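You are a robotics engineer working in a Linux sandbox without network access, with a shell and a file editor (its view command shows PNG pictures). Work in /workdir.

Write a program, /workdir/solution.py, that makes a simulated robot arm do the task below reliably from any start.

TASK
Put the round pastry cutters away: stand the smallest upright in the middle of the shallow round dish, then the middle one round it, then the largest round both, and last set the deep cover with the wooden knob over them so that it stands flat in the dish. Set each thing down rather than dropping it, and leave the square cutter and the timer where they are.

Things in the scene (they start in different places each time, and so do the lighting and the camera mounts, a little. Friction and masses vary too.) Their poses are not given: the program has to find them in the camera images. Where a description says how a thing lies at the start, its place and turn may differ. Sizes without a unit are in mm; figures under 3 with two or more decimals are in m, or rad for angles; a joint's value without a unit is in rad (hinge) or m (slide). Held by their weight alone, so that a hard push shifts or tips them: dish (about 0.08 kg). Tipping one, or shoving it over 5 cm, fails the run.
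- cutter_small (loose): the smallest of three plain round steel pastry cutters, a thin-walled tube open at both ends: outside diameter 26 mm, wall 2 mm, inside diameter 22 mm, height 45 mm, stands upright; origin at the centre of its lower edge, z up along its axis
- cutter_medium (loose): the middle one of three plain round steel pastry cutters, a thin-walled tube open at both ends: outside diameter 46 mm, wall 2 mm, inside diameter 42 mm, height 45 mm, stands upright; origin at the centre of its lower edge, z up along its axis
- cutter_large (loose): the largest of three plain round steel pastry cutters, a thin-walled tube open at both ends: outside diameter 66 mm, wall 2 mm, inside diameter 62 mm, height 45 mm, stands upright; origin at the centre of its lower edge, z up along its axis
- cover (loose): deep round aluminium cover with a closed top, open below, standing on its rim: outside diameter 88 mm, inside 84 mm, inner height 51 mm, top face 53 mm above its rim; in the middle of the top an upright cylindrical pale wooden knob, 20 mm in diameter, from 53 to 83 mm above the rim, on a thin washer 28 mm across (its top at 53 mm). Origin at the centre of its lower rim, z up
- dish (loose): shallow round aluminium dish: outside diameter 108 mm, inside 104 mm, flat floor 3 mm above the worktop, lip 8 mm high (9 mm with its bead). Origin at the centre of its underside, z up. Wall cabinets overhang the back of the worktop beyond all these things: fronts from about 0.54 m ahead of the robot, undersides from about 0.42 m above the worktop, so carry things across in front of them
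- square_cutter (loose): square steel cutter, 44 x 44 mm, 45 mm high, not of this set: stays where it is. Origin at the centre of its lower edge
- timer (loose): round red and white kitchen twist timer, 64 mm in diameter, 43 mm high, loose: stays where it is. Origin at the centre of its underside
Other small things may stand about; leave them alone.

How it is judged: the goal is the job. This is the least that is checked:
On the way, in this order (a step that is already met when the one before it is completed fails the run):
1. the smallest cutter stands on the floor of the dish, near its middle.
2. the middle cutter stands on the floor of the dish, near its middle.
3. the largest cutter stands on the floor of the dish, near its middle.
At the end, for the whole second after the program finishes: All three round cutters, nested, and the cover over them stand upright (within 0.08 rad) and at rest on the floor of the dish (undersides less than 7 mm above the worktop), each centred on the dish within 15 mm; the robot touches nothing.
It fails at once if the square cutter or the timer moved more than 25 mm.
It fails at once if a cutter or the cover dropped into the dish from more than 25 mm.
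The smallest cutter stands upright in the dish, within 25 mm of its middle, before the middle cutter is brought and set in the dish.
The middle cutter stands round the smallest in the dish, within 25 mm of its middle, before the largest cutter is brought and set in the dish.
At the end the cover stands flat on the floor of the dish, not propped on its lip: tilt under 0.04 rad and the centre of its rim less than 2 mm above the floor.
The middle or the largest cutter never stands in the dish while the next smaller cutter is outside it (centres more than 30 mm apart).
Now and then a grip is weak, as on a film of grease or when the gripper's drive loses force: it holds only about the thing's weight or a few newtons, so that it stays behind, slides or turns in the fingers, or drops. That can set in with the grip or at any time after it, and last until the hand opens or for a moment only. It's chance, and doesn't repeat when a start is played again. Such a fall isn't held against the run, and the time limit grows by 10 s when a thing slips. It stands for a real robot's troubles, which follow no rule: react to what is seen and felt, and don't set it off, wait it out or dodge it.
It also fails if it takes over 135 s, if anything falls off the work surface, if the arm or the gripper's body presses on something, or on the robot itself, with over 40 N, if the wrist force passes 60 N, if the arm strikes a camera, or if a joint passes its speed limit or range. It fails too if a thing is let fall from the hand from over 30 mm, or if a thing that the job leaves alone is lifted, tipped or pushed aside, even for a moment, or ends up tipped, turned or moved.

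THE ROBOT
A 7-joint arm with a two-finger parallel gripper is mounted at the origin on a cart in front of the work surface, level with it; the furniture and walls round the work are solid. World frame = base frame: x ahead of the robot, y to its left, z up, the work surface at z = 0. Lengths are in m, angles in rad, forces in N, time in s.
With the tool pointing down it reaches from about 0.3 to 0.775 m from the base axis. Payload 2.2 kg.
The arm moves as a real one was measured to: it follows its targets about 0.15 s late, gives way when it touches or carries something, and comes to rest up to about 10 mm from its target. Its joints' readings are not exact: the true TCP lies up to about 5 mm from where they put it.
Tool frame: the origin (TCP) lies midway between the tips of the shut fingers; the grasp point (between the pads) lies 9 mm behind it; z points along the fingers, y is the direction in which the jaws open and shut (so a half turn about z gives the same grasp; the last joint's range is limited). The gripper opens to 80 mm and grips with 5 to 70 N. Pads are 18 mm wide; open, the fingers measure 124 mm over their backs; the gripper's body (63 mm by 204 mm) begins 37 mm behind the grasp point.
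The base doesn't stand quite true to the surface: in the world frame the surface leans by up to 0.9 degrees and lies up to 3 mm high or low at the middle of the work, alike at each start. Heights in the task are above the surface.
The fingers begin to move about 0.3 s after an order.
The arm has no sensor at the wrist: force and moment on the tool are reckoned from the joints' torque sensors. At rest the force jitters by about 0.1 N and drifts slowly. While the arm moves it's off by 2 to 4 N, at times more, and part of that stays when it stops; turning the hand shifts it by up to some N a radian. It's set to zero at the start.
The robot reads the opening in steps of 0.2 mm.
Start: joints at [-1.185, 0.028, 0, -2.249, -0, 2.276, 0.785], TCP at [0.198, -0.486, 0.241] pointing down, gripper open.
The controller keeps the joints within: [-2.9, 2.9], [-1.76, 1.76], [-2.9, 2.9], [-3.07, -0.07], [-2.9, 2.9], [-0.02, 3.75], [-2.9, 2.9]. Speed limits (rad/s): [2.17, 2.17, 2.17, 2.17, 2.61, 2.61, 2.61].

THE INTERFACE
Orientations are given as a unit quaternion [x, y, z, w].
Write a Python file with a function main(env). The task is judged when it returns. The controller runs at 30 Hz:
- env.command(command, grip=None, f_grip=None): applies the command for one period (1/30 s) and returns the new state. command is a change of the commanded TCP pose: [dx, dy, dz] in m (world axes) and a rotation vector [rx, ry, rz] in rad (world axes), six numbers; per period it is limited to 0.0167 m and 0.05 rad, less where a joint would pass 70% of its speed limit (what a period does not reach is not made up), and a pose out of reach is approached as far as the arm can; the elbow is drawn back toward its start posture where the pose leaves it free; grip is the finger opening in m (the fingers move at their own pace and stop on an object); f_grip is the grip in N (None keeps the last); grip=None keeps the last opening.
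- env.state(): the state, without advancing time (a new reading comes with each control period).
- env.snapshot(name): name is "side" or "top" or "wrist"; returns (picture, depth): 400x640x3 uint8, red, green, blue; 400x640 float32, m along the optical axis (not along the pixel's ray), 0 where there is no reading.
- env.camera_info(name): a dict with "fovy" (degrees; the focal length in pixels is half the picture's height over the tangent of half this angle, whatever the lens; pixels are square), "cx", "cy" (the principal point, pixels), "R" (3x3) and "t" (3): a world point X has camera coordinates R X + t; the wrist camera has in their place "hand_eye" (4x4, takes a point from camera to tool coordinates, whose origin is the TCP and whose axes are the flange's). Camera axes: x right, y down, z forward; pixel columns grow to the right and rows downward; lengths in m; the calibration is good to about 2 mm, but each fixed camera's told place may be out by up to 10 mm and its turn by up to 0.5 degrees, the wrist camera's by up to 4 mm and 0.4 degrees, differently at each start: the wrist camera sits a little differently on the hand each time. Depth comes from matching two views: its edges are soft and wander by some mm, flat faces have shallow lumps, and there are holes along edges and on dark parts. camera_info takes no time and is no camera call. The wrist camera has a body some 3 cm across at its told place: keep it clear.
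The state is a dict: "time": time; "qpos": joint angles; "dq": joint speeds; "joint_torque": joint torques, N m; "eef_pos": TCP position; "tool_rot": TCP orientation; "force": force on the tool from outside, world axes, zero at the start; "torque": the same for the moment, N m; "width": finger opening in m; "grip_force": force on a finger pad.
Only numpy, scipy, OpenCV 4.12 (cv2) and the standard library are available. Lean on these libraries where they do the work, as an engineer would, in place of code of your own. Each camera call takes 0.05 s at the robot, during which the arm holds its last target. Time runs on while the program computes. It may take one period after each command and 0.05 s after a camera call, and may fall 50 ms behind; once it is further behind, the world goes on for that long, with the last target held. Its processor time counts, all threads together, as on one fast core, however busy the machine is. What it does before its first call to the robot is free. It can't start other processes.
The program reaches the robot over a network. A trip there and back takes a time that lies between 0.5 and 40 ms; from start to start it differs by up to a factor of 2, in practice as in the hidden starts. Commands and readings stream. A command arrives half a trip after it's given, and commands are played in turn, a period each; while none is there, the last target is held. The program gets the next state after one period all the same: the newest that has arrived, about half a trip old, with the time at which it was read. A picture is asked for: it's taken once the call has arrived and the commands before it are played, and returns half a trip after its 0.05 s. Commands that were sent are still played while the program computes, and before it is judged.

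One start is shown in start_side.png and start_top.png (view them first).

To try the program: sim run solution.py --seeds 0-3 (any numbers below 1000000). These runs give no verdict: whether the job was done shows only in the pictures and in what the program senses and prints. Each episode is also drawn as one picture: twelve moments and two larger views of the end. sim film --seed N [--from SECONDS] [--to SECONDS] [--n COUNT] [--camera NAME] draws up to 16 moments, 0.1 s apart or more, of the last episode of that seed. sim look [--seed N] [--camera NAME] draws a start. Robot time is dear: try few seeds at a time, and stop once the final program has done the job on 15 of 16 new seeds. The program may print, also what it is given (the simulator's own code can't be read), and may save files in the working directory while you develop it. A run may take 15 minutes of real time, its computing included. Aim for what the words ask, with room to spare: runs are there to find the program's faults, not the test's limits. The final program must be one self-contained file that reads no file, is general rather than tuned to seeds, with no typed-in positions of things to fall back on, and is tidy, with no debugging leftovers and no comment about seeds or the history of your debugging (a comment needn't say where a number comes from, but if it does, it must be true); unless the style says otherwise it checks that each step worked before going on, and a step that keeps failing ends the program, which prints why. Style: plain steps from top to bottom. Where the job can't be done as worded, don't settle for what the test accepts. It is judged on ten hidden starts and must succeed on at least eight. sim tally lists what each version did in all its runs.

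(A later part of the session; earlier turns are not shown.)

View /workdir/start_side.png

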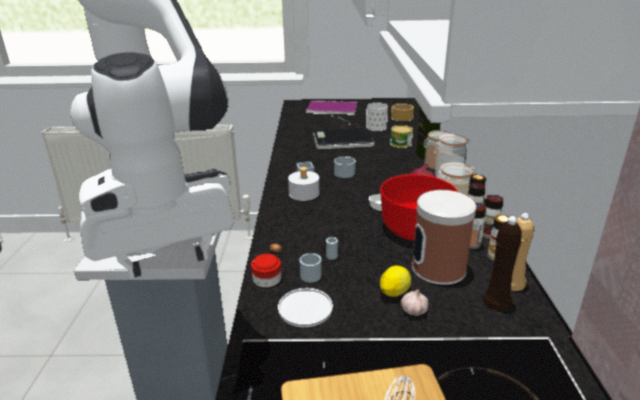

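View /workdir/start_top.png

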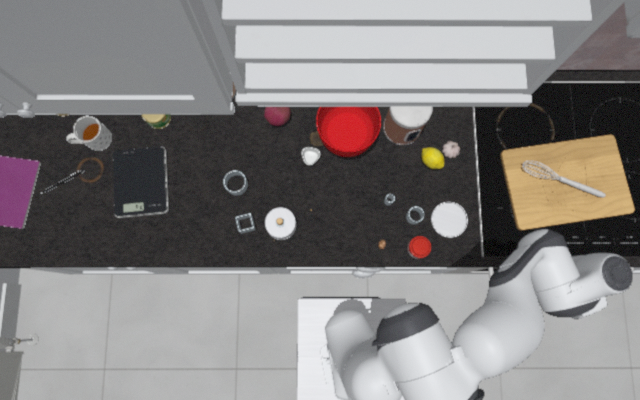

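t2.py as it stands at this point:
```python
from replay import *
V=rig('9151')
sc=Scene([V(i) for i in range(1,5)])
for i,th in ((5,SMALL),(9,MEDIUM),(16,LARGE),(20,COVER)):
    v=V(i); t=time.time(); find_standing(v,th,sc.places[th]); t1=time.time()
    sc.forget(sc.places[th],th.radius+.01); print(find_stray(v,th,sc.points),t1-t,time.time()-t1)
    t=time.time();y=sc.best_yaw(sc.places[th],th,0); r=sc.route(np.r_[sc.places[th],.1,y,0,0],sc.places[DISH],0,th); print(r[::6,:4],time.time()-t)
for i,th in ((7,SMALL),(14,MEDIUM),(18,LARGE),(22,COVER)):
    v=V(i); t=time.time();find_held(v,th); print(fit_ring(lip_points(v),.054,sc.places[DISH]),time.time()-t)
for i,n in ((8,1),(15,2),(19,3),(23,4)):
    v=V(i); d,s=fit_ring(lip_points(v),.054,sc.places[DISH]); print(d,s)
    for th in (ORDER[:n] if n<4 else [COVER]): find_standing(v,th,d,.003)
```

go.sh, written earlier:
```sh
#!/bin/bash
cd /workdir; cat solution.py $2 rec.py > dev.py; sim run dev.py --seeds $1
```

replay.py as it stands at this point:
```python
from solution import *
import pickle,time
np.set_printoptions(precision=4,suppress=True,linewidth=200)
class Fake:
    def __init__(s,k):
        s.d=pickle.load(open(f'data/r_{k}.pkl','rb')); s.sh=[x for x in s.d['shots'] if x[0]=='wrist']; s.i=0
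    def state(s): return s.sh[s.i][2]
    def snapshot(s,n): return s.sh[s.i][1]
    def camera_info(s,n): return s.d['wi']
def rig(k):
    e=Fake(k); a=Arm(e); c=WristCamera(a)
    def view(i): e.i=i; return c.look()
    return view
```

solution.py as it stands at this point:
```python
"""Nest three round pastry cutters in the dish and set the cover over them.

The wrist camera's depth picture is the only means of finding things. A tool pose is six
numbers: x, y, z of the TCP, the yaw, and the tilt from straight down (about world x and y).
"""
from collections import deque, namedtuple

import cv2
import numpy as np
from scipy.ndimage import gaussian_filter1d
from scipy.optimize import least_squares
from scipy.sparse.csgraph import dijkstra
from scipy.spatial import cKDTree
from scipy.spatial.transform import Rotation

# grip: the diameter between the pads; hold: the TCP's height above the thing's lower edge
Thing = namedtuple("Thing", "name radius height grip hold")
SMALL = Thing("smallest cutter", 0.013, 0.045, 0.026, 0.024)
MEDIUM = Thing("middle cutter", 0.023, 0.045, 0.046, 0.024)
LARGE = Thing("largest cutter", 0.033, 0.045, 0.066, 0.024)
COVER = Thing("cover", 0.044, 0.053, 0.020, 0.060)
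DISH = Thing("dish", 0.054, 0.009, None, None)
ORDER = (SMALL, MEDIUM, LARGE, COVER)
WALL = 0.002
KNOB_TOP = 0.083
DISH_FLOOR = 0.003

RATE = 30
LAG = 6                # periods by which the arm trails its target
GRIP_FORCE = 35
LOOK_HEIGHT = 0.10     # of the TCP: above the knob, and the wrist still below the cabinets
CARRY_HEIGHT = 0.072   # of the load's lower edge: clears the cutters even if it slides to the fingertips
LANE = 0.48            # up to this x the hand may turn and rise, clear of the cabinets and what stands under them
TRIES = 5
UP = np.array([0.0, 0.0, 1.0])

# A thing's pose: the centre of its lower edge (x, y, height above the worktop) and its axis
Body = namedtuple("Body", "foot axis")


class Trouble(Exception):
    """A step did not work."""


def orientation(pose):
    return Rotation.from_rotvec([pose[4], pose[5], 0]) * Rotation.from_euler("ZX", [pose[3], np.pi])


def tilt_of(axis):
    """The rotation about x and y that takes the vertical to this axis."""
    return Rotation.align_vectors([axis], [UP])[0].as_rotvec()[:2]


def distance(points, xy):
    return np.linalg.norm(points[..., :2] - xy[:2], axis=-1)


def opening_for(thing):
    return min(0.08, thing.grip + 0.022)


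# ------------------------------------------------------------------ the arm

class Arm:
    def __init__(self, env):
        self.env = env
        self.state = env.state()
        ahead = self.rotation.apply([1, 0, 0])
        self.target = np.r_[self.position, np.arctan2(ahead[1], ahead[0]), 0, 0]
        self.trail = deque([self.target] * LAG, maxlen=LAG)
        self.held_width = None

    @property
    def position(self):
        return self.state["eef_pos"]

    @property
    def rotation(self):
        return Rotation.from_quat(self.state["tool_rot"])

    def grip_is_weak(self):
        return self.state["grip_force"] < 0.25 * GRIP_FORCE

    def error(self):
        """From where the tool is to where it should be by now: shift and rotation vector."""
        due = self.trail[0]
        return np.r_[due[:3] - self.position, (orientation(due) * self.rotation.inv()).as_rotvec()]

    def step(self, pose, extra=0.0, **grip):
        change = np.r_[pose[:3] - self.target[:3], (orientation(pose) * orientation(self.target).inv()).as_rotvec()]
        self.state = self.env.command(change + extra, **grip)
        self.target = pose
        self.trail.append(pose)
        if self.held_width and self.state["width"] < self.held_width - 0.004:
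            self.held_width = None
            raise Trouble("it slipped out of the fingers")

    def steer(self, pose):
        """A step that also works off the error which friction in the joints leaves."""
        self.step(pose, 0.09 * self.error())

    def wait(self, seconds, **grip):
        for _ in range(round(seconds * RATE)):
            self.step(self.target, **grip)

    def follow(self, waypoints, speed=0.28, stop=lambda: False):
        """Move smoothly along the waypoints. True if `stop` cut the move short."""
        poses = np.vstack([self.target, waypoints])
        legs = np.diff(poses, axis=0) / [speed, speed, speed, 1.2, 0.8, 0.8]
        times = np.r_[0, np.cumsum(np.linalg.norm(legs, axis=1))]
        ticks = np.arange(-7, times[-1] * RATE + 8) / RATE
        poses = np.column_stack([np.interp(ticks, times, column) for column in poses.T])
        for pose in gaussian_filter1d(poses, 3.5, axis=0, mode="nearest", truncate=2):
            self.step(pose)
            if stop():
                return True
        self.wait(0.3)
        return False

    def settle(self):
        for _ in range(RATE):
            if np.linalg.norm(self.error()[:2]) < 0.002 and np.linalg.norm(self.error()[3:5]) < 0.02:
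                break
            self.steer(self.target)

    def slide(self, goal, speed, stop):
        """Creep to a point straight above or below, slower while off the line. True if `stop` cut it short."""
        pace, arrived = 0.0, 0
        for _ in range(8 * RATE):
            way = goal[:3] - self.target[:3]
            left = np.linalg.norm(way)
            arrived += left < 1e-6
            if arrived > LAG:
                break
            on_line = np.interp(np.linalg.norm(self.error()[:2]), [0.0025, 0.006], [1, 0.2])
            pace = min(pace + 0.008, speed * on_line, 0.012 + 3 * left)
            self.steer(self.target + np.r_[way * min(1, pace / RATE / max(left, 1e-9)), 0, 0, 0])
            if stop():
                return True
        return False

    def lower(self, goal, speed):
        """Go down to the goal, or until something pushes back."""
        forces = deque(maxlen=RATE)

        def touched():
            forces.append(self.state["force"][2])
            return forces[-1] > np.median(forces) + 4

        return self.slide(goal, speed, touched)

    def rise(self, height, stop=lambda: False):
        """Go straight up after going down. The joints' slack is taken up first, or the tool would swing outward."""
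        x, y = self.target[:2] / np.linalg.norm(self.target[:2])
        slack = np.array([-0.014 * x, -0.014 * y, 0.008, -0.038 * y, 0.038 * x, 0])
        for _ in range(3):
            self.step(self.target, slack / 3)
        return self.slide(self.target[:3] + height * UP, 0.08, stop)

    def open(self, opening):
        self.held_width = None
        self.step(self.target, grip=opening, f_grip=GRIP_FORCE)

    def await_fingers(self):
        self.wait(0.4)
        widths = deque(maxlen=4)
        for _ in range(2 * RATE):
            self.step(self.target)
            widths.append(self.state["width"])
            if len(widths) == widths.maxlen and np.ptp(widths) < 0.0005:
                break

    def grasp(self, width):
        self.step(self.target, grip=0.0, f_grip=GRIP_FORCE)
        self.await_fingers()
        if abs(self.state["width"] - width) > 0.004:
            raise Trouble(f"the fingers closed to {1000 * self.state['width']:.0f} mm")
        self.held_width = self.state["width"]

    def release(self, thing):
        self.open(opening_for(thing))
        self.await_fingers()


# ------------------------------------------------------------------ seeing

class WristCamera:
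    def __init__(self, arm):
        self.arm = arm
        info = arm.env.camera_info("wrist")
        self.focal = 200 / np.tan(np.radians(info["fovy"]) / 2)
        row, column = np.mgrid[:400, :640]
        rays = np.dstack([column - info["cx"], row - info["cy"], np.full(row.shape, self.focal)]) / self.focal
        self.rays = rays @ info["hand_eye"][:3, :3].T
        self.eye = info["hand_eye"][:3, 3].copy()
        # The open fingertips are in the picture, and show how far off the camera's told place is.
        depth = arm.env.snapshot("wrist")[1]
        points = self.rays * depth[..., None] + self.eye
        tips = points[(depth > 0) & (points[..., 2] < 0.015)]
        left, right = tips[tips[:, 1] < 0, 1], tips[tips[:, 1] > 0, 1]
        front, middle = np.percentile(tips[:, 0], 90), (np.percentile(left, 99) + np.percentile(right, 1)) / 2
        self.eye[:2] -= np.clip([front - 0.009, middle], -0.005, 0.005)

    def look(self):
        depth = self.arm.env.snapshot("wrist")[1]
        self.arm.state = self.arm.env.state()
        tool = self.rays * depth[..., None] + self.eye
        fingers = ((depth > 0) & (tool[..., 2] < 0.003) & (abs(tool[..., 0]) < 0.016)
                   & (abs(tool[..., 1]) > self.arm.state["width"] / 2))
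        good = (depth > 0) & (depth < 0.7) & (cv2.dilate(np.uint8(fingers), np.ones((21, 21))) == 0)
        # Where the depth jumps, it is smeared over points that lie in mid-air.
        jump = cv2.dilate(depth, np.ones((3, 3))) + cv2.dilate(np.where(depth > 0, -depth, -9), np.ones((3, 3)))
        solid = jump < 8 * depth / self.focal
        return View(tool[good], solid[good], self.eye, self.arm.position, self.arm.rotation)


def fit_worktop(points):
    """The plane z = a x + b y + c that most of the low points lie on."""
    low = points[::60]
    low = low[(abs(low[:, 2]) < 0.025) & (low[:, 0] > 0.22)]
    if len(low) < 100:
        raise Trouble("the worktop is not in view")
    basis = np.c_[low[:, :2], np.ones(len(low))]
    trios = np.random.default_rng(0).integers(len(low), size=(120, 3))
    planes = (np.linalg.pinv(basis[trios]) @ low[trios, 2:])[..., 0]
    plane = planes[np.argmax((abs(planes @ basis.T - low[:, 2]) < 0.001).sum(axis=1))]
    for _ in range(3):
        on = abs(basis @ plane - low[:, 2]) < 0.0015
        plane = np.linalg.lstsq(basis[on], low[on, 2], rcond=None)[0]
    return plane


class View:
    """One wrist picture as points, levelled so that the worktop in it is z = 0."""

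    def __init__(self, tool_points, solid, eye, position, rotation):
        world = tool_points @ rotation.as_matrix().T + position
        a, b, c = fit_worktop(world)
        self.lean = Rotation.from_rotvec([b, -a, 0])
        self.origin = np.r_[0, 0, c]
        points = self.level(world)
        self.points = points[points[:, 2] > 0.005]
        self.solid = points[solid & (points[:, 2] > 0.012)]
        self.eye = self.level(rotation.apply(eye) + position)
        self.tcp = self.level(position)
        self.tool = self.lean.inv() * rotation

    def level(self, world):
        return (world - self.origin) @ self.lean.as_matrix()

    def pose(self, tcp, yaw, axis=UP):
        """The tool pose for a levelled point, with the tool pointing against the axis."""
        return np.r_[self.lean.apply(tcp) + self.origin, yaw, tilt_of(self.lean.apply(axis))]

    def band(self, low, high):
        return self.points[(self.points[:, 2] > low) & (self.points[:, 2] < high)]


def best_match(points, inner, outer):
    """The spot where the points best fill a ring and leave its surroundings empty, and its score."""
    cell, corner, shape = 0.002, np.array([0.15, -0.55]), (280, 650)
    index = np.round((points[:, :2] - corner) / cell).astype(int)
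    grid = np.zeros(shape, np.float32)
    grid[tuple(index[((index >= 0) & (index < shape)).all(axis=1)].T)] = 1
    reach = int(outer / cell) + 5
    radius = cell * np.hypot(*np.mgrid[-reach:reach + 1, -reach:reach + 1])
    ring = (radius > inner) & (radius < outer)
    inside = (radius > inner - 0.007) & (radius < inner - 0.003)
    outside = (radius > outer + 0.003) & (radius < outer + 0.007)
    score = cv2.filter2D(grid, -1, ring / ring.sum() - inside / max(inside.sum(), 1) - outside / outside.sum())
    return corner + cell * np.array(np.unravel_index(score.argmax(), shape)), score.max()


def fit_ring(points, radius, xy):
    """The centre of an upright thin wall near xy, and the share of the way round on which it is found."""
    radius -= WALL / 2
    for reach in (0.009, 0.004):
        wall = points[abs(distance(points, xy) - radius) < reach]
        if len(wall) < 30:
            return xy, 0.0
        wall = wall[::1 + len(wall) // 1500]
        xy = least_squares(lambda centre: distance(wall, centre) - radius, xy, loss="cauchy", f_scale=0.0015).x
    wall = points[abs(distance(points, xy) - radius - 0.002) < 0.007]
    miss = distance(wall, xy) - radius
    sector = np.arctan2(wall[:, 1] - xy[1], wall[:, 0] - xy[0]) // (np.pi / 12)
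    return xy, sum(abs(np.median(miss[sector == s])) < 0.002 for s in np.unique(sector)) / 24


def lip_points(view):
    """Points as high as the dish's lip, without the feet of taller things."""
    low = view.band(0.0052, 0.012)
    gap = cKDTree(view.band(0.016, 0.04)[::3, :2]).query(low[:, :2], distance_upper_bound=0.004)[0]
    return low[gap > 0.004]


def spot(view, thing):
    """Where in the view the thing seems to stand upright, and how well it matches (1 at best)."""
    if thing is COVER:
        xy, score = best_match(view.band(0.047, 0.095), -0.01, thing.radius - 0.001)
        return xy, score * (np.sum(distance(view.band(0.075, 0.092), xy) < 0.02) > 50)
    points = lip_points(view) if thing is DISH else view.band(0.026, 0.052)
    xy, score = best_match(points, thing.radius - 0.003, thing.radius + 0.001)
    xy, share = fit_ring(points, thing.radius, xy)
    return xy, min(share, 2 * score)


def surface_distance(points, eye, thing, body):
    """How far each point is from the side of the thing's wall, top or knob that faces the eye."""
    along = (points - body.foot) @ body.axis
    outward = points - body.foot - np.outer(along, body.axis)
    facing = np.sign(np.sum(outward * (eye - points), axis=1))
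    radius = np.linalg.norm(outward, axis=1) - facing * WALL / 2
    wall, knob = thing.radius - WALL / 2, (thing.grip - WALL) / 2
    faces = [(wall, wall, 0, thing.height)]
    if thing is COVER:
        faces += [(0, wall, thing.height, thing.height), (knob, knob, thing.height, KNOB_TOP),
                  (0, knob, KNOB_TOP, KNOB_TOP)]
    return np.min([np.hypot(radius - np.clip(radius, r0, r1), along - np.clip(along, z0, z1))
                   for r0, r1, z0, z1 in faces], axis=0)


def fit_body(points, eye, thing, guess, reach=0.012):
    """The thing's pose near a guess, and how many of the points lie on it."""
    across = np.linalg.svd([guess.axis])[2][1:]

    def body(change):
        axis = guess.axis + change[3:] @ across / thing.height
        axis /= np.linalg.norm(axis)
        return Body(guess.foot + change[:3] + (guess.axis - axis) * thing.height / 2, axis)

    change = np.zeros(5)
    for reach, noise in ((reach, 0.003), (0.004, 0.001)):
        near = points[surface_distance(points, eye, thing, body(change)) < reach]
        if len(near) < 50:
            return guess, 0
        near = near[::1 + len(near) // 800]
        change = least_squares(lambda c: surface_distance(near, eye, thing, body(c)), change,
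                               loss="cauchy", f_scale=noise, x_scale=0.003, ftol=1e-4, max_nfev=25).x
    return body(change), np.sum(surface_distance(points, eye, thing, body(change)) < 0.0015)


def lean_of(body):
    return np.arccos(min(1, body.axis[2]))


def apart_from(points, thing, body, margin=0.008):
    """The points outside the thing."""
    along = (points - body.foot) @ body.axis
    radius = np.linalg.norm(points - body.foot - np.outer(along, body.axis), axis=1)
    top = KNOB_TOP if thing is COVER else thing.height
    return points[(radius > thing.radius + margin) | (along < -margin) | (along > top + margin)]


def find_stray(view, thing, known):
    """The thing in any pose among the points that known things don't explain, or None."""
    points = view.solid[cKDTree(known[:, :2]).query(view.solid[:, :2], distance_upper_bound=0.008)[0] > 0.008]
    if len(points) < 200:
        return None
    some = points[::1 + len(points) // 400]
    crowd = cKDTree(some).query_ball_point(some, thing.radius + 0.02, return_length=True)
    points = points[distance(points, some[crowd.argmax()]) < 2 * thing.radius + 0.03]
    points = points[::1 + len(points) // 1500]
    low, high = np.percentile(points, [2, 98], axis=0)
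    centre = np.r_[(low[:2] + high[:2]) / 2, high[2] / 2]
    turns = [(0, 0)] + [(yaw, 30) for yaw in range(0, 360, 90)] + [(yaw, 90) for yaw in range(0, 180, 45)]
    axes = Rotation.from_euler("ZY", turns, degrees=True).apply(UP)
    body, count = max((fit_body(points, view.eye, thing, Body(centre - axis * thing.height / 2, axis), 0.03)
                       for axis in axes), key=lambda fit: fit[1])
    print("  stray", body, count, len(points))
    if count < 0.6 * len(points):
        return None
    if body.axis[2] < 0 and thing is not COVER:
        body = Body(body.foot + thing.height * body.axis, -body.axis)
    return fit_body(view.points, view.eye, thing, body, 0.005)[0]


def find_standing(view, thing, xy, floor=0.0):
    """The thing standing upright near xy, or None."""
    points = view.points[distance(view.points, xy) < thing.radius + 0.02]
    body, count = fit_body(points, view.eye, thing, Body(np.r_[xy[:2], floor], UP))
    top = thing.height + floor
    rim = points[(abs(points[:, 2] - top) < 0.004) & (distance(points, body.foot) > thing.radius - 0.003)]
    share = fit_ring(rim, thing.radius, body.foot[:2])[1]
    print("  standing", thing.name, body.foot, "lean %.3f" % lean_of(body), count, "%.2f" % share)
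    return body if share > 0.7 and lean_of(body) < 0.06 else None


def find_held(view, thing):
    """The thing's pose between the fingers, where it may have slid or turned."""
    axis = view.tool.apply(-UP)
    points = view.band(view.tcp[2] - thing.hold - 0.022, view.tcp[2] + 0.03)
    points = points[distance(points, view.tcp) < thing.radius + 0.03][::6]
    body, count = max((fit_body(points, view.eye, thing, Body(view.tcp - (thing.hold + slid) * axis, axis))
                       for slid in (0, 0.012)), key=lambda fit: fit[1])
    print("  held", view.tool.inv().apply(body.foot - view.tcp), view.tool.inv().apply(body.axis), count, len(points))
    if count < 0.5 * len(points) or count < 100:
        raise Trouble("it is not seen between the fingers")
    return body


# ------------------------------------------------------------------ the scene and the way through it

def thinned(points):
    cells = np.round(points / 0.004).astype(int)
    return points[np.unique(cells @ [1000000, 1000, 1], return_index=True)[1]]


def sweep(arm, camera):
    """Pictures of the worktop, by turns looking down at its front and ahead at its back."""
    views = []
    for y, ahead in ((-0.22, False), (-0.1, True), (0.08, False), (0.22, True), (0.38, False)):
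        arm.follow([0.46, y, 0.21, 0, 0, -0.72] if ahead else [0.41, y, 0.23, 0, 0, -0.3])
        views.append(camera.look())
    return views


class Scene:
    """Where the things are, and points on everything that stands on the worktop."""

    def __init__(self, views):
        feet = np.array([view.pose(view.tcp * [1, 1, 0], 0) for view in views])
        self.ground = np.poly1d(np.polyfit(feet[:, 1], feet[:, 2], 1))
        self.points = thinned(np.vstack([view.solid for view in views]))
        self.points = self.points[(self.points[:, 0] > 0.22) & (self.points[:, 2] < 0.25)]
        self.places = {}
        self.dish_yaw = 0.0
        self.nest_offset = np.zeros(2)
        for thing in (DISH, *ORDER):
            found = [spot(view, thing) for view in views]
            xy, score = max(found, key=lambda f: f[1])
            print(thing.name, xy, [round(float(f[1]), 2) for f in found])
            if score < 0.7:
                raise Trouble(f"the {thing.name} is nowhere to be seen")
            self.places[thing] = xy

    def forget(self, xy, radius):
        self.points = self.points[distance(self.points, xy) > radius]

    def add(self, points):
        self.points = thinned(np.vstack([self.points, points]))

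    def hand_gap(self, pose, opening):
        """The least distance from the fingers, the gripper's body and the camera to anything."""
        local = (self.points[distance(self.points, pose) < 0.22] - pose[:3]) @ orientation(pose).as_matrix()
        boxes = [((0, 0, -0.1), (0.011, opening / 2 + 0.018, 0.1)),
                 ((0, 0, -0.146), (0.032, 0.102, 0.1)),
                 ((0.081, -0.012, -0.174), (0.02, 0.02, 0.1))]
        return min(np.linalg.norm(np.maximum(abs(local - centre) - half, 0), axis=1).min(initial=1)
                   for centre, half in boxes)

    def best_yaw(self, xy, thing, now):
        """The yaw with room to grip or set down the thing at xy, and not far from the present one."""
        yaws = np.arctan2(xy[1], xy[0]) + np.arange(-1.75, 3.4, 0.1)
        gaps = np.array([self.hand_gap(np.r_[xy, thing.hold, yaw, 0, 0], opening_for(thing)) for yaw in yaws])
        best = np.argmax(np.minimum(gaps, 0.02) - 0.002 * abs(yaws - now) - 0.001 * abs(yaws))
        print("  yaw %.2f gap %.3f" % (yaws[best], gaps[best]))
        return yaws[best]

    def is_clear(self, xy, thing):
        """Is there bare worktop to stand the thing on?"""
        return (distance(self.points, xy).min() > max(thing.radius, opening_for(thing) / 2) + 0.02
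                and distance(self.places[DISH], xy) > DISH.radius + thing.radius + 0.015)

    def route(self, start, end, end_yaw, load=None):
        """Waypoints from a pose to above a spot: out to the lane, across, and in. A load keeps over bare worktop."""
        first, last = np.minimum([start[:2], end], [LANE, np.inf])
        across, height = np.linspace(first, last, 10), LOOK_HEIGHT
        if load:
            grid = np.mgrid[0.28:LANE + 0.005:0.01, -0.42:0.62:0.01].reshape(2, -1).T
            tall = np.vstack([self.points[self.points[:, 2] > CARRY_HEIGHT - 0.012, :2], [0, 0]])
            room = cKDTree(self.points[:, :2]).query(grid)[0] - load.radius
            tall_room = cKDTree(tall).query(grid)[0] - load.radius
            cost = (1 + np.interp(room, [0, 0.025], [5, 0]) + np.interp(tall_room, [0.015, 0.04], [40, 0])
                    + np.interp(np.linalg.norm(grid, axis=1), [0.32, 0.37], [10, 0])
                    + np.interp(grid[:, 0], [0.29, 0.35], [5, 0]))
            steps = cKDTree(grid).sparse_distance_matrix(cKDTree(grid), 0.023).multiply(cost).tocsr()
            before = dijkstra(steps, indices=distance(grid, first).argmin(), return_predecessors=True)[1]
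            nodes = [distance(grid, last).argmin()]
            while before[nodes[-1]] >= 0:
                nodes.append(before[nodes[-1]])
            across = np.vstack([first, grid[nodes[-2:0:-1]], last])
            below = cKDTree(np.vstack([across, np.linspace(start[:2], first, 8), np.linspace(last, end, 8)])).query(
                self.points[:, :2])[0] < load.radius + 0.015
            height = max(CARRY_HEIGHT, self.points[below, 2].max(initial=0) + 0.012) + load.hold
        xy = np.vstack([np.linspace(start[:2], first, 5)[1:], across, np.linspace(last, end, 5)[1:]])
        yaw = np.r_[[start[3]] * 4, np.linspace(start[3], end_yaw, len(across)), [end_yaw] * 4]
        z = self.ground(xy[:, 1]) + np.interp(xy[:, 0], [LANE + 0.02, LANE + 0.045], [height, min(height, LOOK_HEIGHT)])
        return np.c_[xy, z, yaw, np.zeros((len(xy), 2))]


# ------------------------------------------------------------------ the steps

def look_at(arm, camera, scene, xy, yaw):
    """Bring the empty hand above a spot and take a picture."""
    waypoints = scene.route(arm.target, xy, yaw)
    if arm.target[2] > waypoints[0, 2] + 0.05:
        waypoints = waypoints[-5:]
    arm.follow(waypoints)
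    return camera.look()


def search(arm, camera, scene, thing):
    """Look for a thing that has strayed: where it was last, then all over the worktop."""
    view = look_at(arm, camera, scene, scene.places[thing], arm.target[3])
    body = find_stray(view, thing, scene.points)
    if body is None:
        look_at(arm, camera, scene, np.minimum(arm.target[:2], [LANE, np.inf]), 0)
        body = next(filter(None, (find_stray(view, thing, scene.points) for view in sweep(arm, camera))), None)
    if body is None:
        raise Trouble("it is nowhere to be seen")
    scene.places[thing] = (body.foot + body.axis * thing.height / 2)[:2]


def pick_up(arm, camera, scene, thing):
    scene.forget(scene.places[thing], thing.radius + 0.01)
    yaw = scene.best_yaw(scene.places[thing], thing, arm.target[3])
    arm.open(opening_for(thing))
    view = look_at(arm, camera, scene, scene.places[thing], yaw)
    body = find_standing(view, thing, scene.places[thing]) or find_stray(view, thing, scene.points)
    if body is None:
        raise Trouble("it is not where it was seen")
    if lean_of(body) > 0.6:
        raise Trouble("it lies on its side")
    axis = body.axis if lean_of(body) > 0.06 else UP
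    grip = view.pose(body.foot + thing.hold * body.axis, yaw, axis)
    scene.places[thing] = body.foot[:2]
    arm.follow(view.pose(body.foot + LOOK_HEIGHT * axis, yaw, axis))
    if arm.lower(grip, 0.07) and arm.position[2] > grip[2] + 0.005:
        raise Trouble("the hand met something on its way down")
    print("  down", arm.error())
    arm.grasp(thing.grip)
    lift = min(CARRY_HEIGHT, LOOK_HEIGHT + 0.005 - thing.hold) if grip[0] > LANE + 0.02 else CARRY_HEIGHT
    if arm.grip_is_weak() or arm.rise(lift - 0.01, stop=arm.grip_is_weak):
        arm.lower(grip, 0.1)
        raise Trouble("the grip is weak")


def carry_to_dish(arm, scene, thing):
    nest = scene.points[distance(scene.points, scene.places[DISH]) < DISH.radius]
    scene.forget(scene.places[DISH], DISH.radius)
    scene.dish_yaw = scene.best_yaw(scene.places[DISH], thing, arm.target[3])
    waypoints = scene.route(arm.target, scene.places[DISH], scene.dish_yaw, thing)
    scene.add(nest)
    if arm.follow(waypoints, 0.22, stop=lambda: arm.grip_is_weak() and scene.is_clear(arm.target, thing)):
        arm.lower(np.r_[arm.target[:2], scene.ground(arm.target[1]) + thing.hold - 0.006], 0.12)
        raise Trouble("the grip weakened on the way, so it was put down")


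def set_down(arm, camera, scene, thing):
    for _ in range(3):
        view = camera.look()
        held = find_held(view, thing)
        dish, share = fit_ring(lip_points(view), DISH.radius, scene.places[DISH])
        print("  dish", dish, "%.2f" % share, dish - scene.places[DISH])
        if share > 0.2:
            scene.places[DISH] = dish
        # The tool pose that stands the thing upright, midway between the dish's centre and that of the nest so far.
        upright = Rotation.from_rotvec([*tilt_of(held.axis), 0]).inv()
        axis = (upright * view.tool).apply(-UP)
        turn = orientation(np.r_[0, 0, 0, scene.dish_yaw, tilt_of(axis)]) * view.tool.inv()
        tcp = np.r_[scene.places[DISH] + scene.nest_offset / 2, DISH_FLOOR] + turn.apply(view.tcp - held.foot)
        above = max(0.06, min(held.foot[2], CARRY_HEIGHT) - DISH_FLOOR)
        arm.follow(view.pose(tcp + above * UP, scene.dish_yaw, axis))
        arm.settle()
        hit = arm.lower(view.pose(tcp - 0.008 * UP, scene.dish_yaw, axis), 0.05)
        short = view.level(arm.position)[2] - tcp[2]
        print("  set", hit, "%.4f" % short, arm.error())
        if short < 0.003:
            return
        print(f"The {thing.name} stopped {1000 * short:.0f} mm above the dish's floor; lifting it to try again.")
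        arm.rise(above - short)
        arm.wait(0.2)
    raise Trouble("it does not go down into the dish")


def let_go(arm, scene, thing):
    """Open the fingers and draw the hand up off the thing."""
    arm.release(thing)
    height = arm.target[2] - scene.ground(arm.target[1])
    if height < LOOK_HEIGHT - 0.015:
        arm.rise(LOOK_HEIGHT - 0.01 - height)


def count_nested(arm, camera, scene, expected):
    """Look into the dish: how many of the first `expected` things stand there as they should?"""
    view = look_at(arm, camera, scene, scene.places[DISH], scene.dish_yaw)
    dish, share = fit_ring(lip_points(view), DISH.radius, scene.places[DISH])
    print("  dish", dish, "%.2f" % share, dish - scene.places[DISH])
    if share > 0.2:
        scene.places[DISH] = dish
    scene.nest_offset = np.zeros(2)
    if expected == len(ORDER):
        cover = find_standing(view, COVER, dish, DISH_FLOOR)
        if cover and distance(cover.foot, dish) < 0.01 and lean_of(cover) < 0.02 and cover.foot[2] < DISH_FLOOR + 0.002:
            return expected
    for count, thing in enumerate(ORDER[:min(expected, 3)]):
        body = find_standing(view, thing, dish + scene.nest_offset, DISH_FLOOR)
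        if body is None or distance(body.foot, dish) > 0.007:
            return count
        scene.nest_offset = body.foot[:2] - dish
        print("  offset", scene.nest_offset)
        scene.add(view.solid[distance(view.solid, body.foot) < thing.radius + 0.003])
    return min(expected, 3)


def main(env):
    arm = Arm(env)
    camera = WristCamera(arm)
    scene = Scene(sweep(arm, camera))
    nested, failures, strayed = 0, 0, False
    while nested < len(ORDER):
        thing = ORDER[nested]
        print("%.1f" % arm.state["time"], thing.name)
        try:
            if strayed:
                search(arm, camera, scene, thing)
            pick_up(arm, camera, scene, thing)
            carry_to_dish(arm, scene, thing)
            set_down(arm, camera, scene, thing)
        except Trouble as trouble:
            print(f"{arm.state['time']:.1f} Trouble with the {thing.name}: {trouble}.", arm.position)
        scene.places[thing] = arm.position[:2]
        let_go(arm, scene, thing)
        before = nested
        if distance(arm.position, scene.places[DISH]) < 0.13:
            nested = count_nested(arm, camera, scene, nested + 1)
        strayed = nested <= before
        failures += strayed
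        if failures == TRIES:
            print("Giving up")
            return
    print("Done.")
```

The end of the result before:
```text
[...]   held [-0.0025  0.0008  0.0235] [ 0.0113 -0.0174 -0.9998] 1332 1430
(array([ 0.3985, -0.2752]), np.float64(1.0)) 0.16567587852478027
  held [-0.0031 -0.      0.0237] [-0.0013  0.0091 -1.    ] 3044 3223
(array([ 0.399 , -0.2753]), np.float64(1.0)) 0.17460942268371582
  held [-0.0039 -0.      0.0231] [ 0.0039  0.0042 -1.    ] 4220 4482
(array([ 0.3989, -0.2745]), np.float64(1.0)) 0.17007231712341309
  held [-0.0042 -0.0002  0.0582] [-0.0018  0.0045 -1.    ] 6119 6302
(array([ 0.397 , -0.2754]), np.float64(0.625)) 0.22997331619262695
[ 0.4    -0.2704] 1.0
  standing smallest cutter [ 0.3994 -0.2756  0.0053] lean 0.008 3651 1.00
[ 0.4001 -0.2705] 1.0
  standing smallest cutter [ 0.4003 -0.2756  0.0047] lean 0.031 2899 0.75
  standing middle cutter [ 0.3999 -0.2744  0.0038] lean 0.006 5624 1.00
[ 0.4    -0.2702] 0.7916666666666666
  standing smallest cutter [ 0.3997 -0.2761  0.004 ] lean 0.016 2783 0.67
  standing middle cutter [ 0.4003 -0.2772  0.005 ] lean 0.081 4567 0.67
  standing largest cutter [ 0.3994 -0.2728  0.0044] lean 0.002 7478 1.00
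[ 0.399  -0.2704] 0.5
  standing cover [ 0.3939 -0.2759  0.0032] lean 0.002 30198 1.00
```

```bash
cd /workdir; python3 - <<'E'
s=open('solution.py').read()
def rep(a,b):
    global s
    assert s.count(a)==1,(s.count(a),a)
    s=s.replace(a,b)
def repdef(name,nxt,new):
    global s
    i=s.index(name); j=s.index(nxt,i); s=s[:i]+new+s[j:]
repdef("def fit_ring","def lip_points",'''def fit_ring(points, radius, xy, beyond=0.009):
    """The centre of an upright thin wall near xy, and the share of the way round on which it is found.

    Points up to `beyond` outside the wall count against it, which tells a round cutter from the square one.
    """
    radius -= WALL / 2
    for reach in (beyond, 0.004):
        wall = points[abs(distance(points, xy) - radius) < reach]
        if len(wall) < 30:
            return xy, 0.0
        wall = wall[::1 + len(wall) // 1500]
        xy = least_squares(lambda centre: distance(wall, centre) - radius, xy, loss="cauchy", f_scale=0.0015).x
    miss = distance(points, xy) - radius
    wall = (miss > -0.005) & (miss < beyond)
    sector = np.arctan2(points[wall, 1] - xy[1], points[wall, 0] - xy[0]) // (np.pi / 12)
    return xy, sum(abs(np.median(miss[wall][sector == s])) < 0.002 for s in np.unique(sector)) / 24


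''')
repdef("def find_stray","def find_held",'''def fit_anyhow(points, eye, thing):
    """The pose, of any kind, that puts most of a heap of points on the thing, and the share of them on it."""
    points = points[::1 + len(points) // 600]
    low, high = np.percentile(points, [2, 98], axis=0)
    centre = np.r_[(low[:2] + high[:2]) / 2, high[2] / 2]
    turns = [(0, 0)] + [(yaw, 30) for yaw in range(0, 360, 90)] + [(yaw, 90) for yaw in range(0, 180, 45)]
    axes = Rotation.from_euler("ZY", turns, degrees=True).apply(UP)
    body, count = max((fit_body(points, eye, thing, Body(centre - axis * thing.height / 2, axis), 0.03)
                       for axis in axes), key=lambda fit: fit[1])
    if body.axis[2] < 0 and thing is not COVER:
        body = Body(body.foot + thing.height * body.axis, -body.axis)
    return body, count / len(points)


def find_stray(view, thing, known, xy):
    """The thing in any pose among the points that the known ones don't explain, nearest xy first; or None."""
    points = view.solid[cKDTree(known[:, :2]).query(view.solid[:, :2], distance_upper_bound=0.008)[0] > 0.008]
    cells = thinned(points)
    if len(cells) == 0:
        return None
    tree = cKDTree(cells)
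    labels = connected_components(tree.sparse_distance_matrix(tree, 0.012))[1][tree.query(points)[1]]
    heaps = [points[labels == label] for label in np.flatnonzero(np.bincount(labels) > 300)]
    heaps = [heap for heap in heaps if np.ptp(heap, axis=0).max() < 2 * thing.radius + 0.06]
    for heap in sorted(heaps, key=lambda heap: distance(heap, xy).mean())[:2]:
        body, share = fit_anyhow(heap, view.eye, thing)
        print("  stray", body, share, len(heap))
        if share > 0.7:
            return body
    return None


def find_standing(view, thing, xy, floor=0.0):
    """The thing standing upright near xy, or None."""
    points = view.points[distance(view.points, xy) < thing.radius + 0.02]
    body = fit_body(points, view.eye, thing, Body(np.r_[xy, floor], UP))[0]
    rim = points[(abs(points[:, 2] - thing.height - floor) < 0.004) & (distance(points, body.foot) > thing.radius - 0.003)]
    share = fit_ring(rim, thing.radius, body.foot[:2])[1]
    print("  standing", thing.name, body.foot, "lean %.3f" % lean_of(body), "%.2f" % share)
    return body if share > 0.7 and lean_of(body) < 0.06 else None


def find_nested(view, cutter, dish):
    """The centre of a cutter whose rim is level and at the right height in the middle of the dish, or None."""
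    rims = view.band(DISH_FLOOR + cutter.height - 0.005, DISH_FLOOR + cutter.height + 0.003)
    rims = rims[distance(rims, dish) < cutter.radius + 0.012]
    xy = best_match(rims, cutter.radius - 0.003, cutter.radius + 0.001)[0]
    xy, share = fit_ring(rims, cutter.radius, xy, beyond=0.004)
    print("  nested", cutter.name, xy - dish, "%.2f" % share)
    return xy if share > 0.7 and distance(xy, dish) < 0.007 else None


''')
rep("import dijkstra","import connected_components, dijkstra")
rep("find_stray(view, thing, scene.points)\n    if body is None:\n        look_at","find_stray(view, thing, scene.points, scene.places[thing])\n    if body is None:\n        look_at")
rep("(find_stray(view, thing, scene.points) for","(find_stray(view, thing, scene.points, view.tcp) for")
rep("or find_stray(view, thing, scene.points)","or find_stray(view, thing, scene.points, scene.places[thing])")
rep("""    grip = view.pose(body.foot + thing.hold * body.axis, yaw, axis)
""","""    if lean_of(body) < 0.06 and body.foot[2] < 0.006:
        body.foot[2] = DISH_FLOOR * (distance(body.foot, scene.places[DISH]) < DISH.radius)
    grip = view.pose(body.foot + thing.hold * body.axis, yaw, axis)
""")
rep("""        body = find_standing(view, thing, dish + scene.nest_offset, DISH_FLOOR)
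        if body is None or distance(body.foot, dish) > 0.007:
            return count
        scene.nest_offset = body.foot[:2] - dish
        print("  offset", scene.nest_offset)
        scene.add(view.solid[distance(view.solid, body.foot) < thing.radius + 0.003])
""","""        xy = find_nested(view, thing, dish)
        if xy is None:
            return count
        scene.nest_offset = xy - dish
        scene.add(view.solid[distance(view.solid, xy) < thing.radius + 0.003])
""")
rep("""    def look(self):
""","""    def look(self):
        self.arm.come_to_rest()
""")
rep("""        self.wait(0.3)
        return False
""","""        self.wait(0.2)
        return False

    def come_to_rest(self):
        for _ in range(RATE // 2):
            before = self.position
            self.step(self.target)
            if np.linalg.norm(self.position - before) < 0.0003:
                break
""")
open('solution.py','w').write(s)
E
sed -i 's/^    e=Fake(k); a=Arm(e); c=WristCamera(a)/    e=Fake(k); a=Arm(e); a.come_to_rest=lambda:0; c=WristCamera(a)/' replay.py
cat > t2.py <<'E'
from replay import *
V=rig('9151')
sc=Scene([V(i) for i in range(1,5)])
for i,th in ((5,SMALL),(9,MEDIUM),(16,LARGE),(20,COVER)):
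    v=V(i); t=time.time()
    sc.forget(sc.places[th],th.radius+.01); print(find_stray(v,th,sc.points,sc.places[th]),time.time()-t)
for i,n in ((8,1),(15,2),(19,3)):
    v=V(i); d,s=fit_ring(lip_points(v),.054,sc.places[DISH]); print(d,s)
    for th in ORDER[:3]: find_nested(v,th,d)
V=rig('5917')
for i,n in ((8,1),(12,2),(16,3)):
    v=V(i); d,s=fit_ring(lip_points(v),.054,np.array([.434,.374])); print(d,s)
    for th in ORDER[:3]: find_nested(v,th,d)
E
python3 t2.py && ./go.sh 2-4
```

```text
dish [ 0.3984 -0.2719] [1.0, 0.46, 0.17, 0.12]
smallest cutter [0.5457 0.2335] [0.29, 0.46, 1.0, 0.83]
middle cutter [0.4266 0.3104] [0.25, 0.33, 1.0, 1.0]
largest cutter [0.4931 0.0608] [0.66, 1.0, 1.0, 0.21]
cover [ 0.45  -0.104] [0.99, 0.98, 0.0, 0.0]
  stray Body(foot=array([0.5477, 0.2316, 0.0119]), axis=array([-0.0207, -0.0167,  0.9996])) 0.998062015503876 1548
Body(foot=array([0.5477, 0.2316, 0.0119]), axis=array([-0.0207, -0.0167,  0.9996])) 0.6537213325500488
  stray Body(foot=array([0.4277, 0.3109, 0.0024]), axis=array([ 0.0003, -0.0046,  1.    ])) 0.998 2497
Body(foot=array([0.4277, 0.3109, 0.0024]), axis=array([ 0.0003, -0.0046,  1.    ])) 0.5963668823242188
  stray Body(foot=array([0.4953, 0.0621, 0.0018]), axis=array([-0.022 , -0.0004,  0.9998])) 0.998220640569395 4490
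Body(foot=array([0.4953, 0.0621, 0.0018]), axis=array([-0.022 , -0.0004,  0.9998])) 0.8793337345123291
  stray Body(foot=array([ 0.4526, -0.1033,  0.0003]), axis=array([-0.0011, -0.0013,  1.    ])) 0.9728813559322034 27095
Body(foot=array([ 0.4526, -0.1033,  0.0003]), axis=array([-0.0011, -0.0013,  1.    ])) 0.9221193790435791
[ 0.4    -0.2704] 1.0
  nested smallest cutter [-0.0006 -0.0061] 1.00
  nested middle cutter [-0.0042  0.0262] 0.12
  nested largest cutter [-0.0066  0.0145] 0.08
[ 0.4001 -0.2705] 1.0
  nested smallest cutter [-0.0008 -0.006 ] 1.00
  nested middle cutter [-0.     -0.0047] 1.00
  nested largest cutter [0.0479 0.0157] 0.12
[ 0.4    -0.2702] 0.7916666666666666
  nested smallest cutter [-0.0006 -0.0064] 1.00
  nested middle cutter [-0.     -0.0049] 1.00
  nested largest cutter [-0.0005 -0.0034] 1.00
[0.4347 0.3744] 1.0
  nested smallest cutter [ 0.006  -0.0062] 1.00
  nested middle cutter [ 0.0044 -0.0387] 0.12
  nested largest cutter [0.0189 0.0111] 0.12
[0.4347 0.3739] 0.9166666666666666
  nested smallest cutter [ 0.0061 -0.0058] 1.00
  nested middle cutter [ 0.006  -0.0055] 1.00
  nested largest cutter [ 0.0506 -0.0325] 0.12
[0.4348 0.3736] 0.7083333333333334
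  nested smallest cutter [ 0.006  -0.0057] 1.00
  nested middle cutter [ 0.0059 -0.0053] 1.00
  nested largest cutter [ 0.0052 -0.0064] 1.00
seed 2: ran (77.06 s, 0.82 s of it while the program computed)
  peaks (forces smoothed over 0.04 s; joint_speed as a share of its limit): {'wrist_N': 8.7, 'joint_speed': 0.72}
  printed:
    dish [0.4396 0.4114] [0.58, 0.2, 0.17, 0.42, 1.0]
    smallest cutter [0.4708 0.0669] [0.46, 1.0, 1.0, 1.0, 0.29]
    middle cutter [0.4766 0.2096] [0.58, 0.54, 1.0, 1.0, 1.0]
    largest cutter [0.3941 0.2288] [0.25, 0.38, 1.0, 0.41, 1.0]
    cover [ 0.4   -0.272] [0.99, 0.0, 0.08, 0.0, 0.0]
    9.6 smallest cutter
      yaw -1.11 gap 0.010
      standing smallest cutter [0.4716 0.0706 0.0048] lean 0.009 0.00
      stray Body(foot=array([0.4721, 0.0706, 0.0116]), axis=array([-0.015 ,  0.0088,  0.9998])) 0.9918533604887984 982
      down [-0.0014  0.      0.0005  0.0029  0.0028 -0.0051]
      yaw -1.00 gap 0.074
      held [-0.0037  0.0003  0.0333] [ 0.0281 -0.0066 -0.9996] 1403 1503
      dish [0.4395 0.4114] 0.92 [-0.0002  0.0001]
      set True 0.0006 [ 0.0004  0.0007 -0.0002  0.0005  0.0032 -0.0019]
      dish [0.4393 0.411 ] 1.00 [-0.0002 -0.0004]
      nested smallest cutter [ 0.003  -0.0014] 1.00
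    27.5 middle cutter
      yaw -0.94 gap 0.020
      standing middle cutter [0.4775 0.2118 0.0044] lean 0.023 1.00
      down [-0.0013 -0.0006  0.0009  0.006   0.0029 -0.0014]
      yaw -0.90 gap 0.066
      held [-0.0029  0.0002  0.0224] [ 0.0058 -0.0029 -1.    ] 2990 3188
      dish [0.4394 0.4112] 0.83 [0.0001 0.0002]
      set True 0.0003 [-0.0002 -0.0001 -0.0006 -0.0008  0.0027  0.0011]
      dish [0.4394 0.4109] 1.00 [-0.     -0.0003]
      nested smallest cutter [ 0.0028 -0.0013] 1.00
      nested middle cutter [ 0.0045 -0.0013] 1.00
    42.5 largest cutter
      yaw -0.82 gap 0.070
      standing largest cutter [0.3944 0.2319 0.0008] lean 0.006 1.00
      down [-0.0008 -0.0013  0.0009  0.0032  0.0025 -0.0015]
      yaw -0.80 gap 0.072
      held [-0.0024  0.0004  0.022 ] [ 0.0016 -0.0023 -1.    ] 4246 4508
      dish [0.4393 0.4113] 0.71 [-0.      0.0004]
      set True -0.0015 [-0.0011 -0.001  -0.0036 -0.0023  0.0039  0.002 ]
      dish [0.439  0.4111] 0.75 [-0.0003 -0.0002]
      nested smallest cutter [ 0.0032 -0.0014] 1.00
      nested middle cutter [ 0.0049 -0.0015] 1.00
      nested largest cutter [ 0.0058 -0.0015] 1.00
    57.2 cover
      yaw -0.75 gap 0.067
      standing cover [ 0.401  -0.2688  0.0001] lean 0.002 0.96
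      down [-0.0007  0.0006  0.0012  0.003   0.0005  0.0009]
      yaw -0.70 gap 0.097
      held [-0.0018  0.0005  0.0586] [ 0.0024 -0.0032 -1.    ] 6479 6691
      dish [0.4399 0.4107] 0.54 [ 0.0009 -0.0004]
      set True 0.0001 [-0.0006 -0.0007 -0.0037 -0.0036  0.0025  0.0013]
      dish [0.4392 0.4108] 0.54 [-0.0008  0.    ]
      standing cover [0.4428 0.4087 0.0031] lean 0.004 1.00
    Done.
    record 8520
seed 3: ran (85.82 s, 0.82 s of it while the program computed)
  peaks (forces smoothed over 0.04 s; joint_speed as a share of its limit): {'wrist_N': 11.89, 'joint_speed': 0.72}
  printed:
    dish [0.3214 0.3473] [0.17, 0.21, 0.42, 0.17, 1.0]
    smallest cutter [0.4746 0.4254] [0.46, 0.33, 0.29, 0.29, 1.0]
    middle cutter [ 0.3735 -0.2442] [1.0, 0.56, 0.21, 0.29, 0.2]
    largest cutter [ 0.4495 -0.111 ] [1.0, 1.0, 1.0, 0.42, 0.12]
    cover [0.37  0.226] [0.0, 0.0, 0.89, 0.0, 0.98]
    9.6 smallest cutter
      yaw -0.02 gap 0.056
      standing smallest cutter [0.4747 0.4244 0.0015] lean 0.017 1.00
      down [ 0.0004  0.0002 -0.0001 -0.0032  0.0021 -0.0001]
      yaw -0.33 gap 0.020
      held [-0.0017 -0.0002  0.0225] [ 0.0058  0.0086 -0.9999] 1451 1550
      dish [0.3221 0.3466] 0.92 [ 0.0007 -0.0006]
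      set True -0.0018 [-0.0004 -0.0005 -0.     -0.0005  0.0001  0.002 ]
      dish [0.3219 0.3466] 1.00 [-0.0002 -0.    ]
      nested smallest cutter [0.0038 0.0003] 1.00
    25.4 middle cutter
      yaw -0.33 gap 0.030
      standing middle cutter [ 0.3746 -0.2429  0.0026] lean 0.013 1.00
      down [-0.0015  0.0005  0.001  -0.0029  0.0034  0.0015]
      yaw -0.33 gap 0.020
      held [-0.0013  0.0002  0.0219] [-0.0005 -0.0031 -1.    ] 3358 3556
      dish [0.3218 0.3471] 0.79 [-0.      0.0005]
      set True 0.0005 [-0.0002 -0.0005 -0.0002 -0.0013 -0.0015  0.0016]
      dish [0.3219 0.3466] 1.00 [ 0.     -0.0005]
      nested smallest cutter [0.0036 0.0002] 1.00
      nested middle cutter [0.0054 0.0013] 1.00
    44.1 largest cutter
      yaw 0.71 gap 0.020
      standing largest cutter [ 0.4524 -0.1094  0.0012] lean 0.014 1.00
      down [-0.0015  0.      0.0009 -0.0023  0.003   0.009 ]
    50.8 Trouble with the largest cutter: the grip is weak. [ 0.4499 -0.108   0.0249]
    54.1 largest cutter
      stray Body(foot=array([ 0.448 , -0.1089,  0.0116]), axis=array([ 0.0112, -0.0006,  0.9999])) 0.9925093632958801 4805
      yaw 0.71 gap 0.044
      standing largest cutter [ 0.4484 -0.109   0.0028] lean 0.005 1.00
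      down [-0.0016  0.0009  0.0011  0.0042 -0.0003 -0.0015]
      yaw 1.17 gap 0.023
      held [ 0.0012 -0.0001  0.0224] [-0.0091  0.0052 -0.9999] 4882 5174
      dish [0.3222 0.346 ] 0.71 [ 0.0004 -0.0006]
      set True 0.0005 [-0.0014 -0.0014 -0.003  -0.0023  0.0032 -0.0003]
      dish [0.3222 0.3456] 0.79 [-0.0001 -0.0004]
      nested smallest cutter [0.0035 0.0013] 1.00
      nested middle cutter [0.0049 0.0023] 1.00
      nested largest cutter [0.006  0.0026] 1.00
    71.1 cover
      yaw 1.10 gap 0.057
      standing cover [0.3711 0.2253 0.0002] lean 0.004 1.00
      down [-0.0018 -0.0006  0.0014  0.0027  0.0053  0.0003]
      yaw 1.07 gap 0.080
      held [-0.0014 -0.0003  0.0585] [-0.0026  0.0058 -1.    ] 6698 6943
      dish [0.3227 0.3453] 0.54 [ 0.0005 -0.0003]
      set True 0.0001 [-0.0001 -0.0001 -0.0005 -0.0023  0.0022  0.0002]
      dish [0.3225 0.3458] 0.46 [-0.0002  0.0005]
      standing cover [0.3273 0.347  0.0032] lean 0.002 1.00
    Done.
    record 8662
seed 4: ran (77.81 s, 0.83 s of it while the program computed)
  peaks (forces smoothed over 0.04 s; joint_speed as a share of its limit): {'wrist_N': 11.63, 'joint_speed': 0.72}
  printed:
    dish [ 0.4172 -0.1988] [1.0, 0.54, 0.79, 0.21, 0.52]
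    smallest cutter [ 0.5234 -0.0885] [1.0, 1.0, 1.0, 0.25, 0.42]
    middle cutter [ 0.4506 -0.3084] [1.0, 0.88, 0.25, 0.29, 0.62]
    largest cutter [0.5107 0.0263] [0.88, 1.0, 1.0, 1.0, 0.2]
    cover [0.472 0.376] [0.0, 0.0, 0.09, 0.0, 0.99]
    9.7 smallest cutter
      yaw -1.92 gap 0.009
      standing smallest cutter [ 0.526  -0.0854  0.0034] lean 0.022 1.00
      down [-0.0018  0.0005  0.0014  0.0003  0.0008 -0.0029]
      yaw -1.89 gap 0.041
      held [-0.0019 -0.0002  0.0212] [ 0.0162  0.0151 -0.9998] 1465 1558
      dish [ 0.4185 -0.1963] 0.88 [0.0013 0.0025]
      set True 0.0004 [ 0.0004  0.0012  0.0001  0.0046 -0.003  -0.0003]
      dish [ 0.4186 -0.1958] 1.00 [0.0001 0.0005]
      nested smallest cutter [ 0.0006 -0.0051] 1.00
    27.1 middle cutter
      yaw -0.65 gap 0.021
      standing middle cutter [ 0.4502 -0.3071  0.0049] lean 0.011 1.00
      down [-0.001   0.0008  0.0007  0.0025 -0.0002  0.0009]
      yaw -0.19 gap 0.023
      held [-0.0016 -0.      0.0226] [-0.0074  0.0005 -1.    ] 3326 3519
      dish [ 0.4181 -0.1966] 0.79 [-0.0005 -0.0008]
      set True 0.0005 [-0.001   0.0004 -0.0007  0.0007  0.0018  0.001 ]
      dish [ 0.4178 -0.1965] 1.00 [-0.0003  0.0001]
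      nested smallest cutter [ 0.0015 -0.0043] 1.00
      nested middle cutter [ 0.0033 -0.0054] 1.00
    42.1 largest cutter
      yaw 2.80 gap 0.021
      standing largest cutter [0.5134 0.0289 0.0036] lean 0.018 1.00
      down [-0.0014 -0.0002  0.0008 -0.0004  0.0034 -0.0008]
      yaw 2.91 gap 0.021
      held [0.0029 0.0001 0.0223] [-0.0038 -0.0005 -1.    ] 5083 5394
      dish [ 0.4195 -0.1968] 0.75 [ 0.0017 -0.0002]
      set True 0.0004 [ 0.      0.0003  0.      0.0026 -0.0021  0.0002]
      dish [ 0.4194 -0.1968] 0.75 [-0.0001 -0.    ]
      nested smallest cutter [ 0.     -0.0039] 1.00
      nested middle cutter [ 0.002  -0.0052] 1.00
      nested largest cutter [ 0.0027 -0.0052] 1.00
    59.2 cover
      yaw 2.92 gap 0.101
      standing cover [0.4722 0.3744 0.0003] lean 0.003 0.96
      down [-0.0017 -0.0015  0.0009  0.0014 -0.0003  0.0081]
      yaw 2.91 gap 0.054
      held [0.0028 0.0004 0.0585] [-0.0024 -0.0016 -1.    ] 6939 7172
      dish [ 0.4188 -0.199 ] 0.33 [-0.0006 -0.0022]
      set True 0.0004 [-0.0001  0.0003  0.0001  0.004  -0.0031  0.0037]
      dish [ 0.4194 -0.1967] 0.54 [0.0006 0.0023]
      standing cover [ 0.4226 -0.1918  0.0033] lean 0.002 0.96
    Done.
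    record 7705
seed 2 drawn, picture: /workdir/pics/film_11_2.png
seed 3 drawn, picture: /workdir/pics/film_11_3.png
seed 4 drawn, picture: /workdir/pics/film_11_4.png
3 run
```

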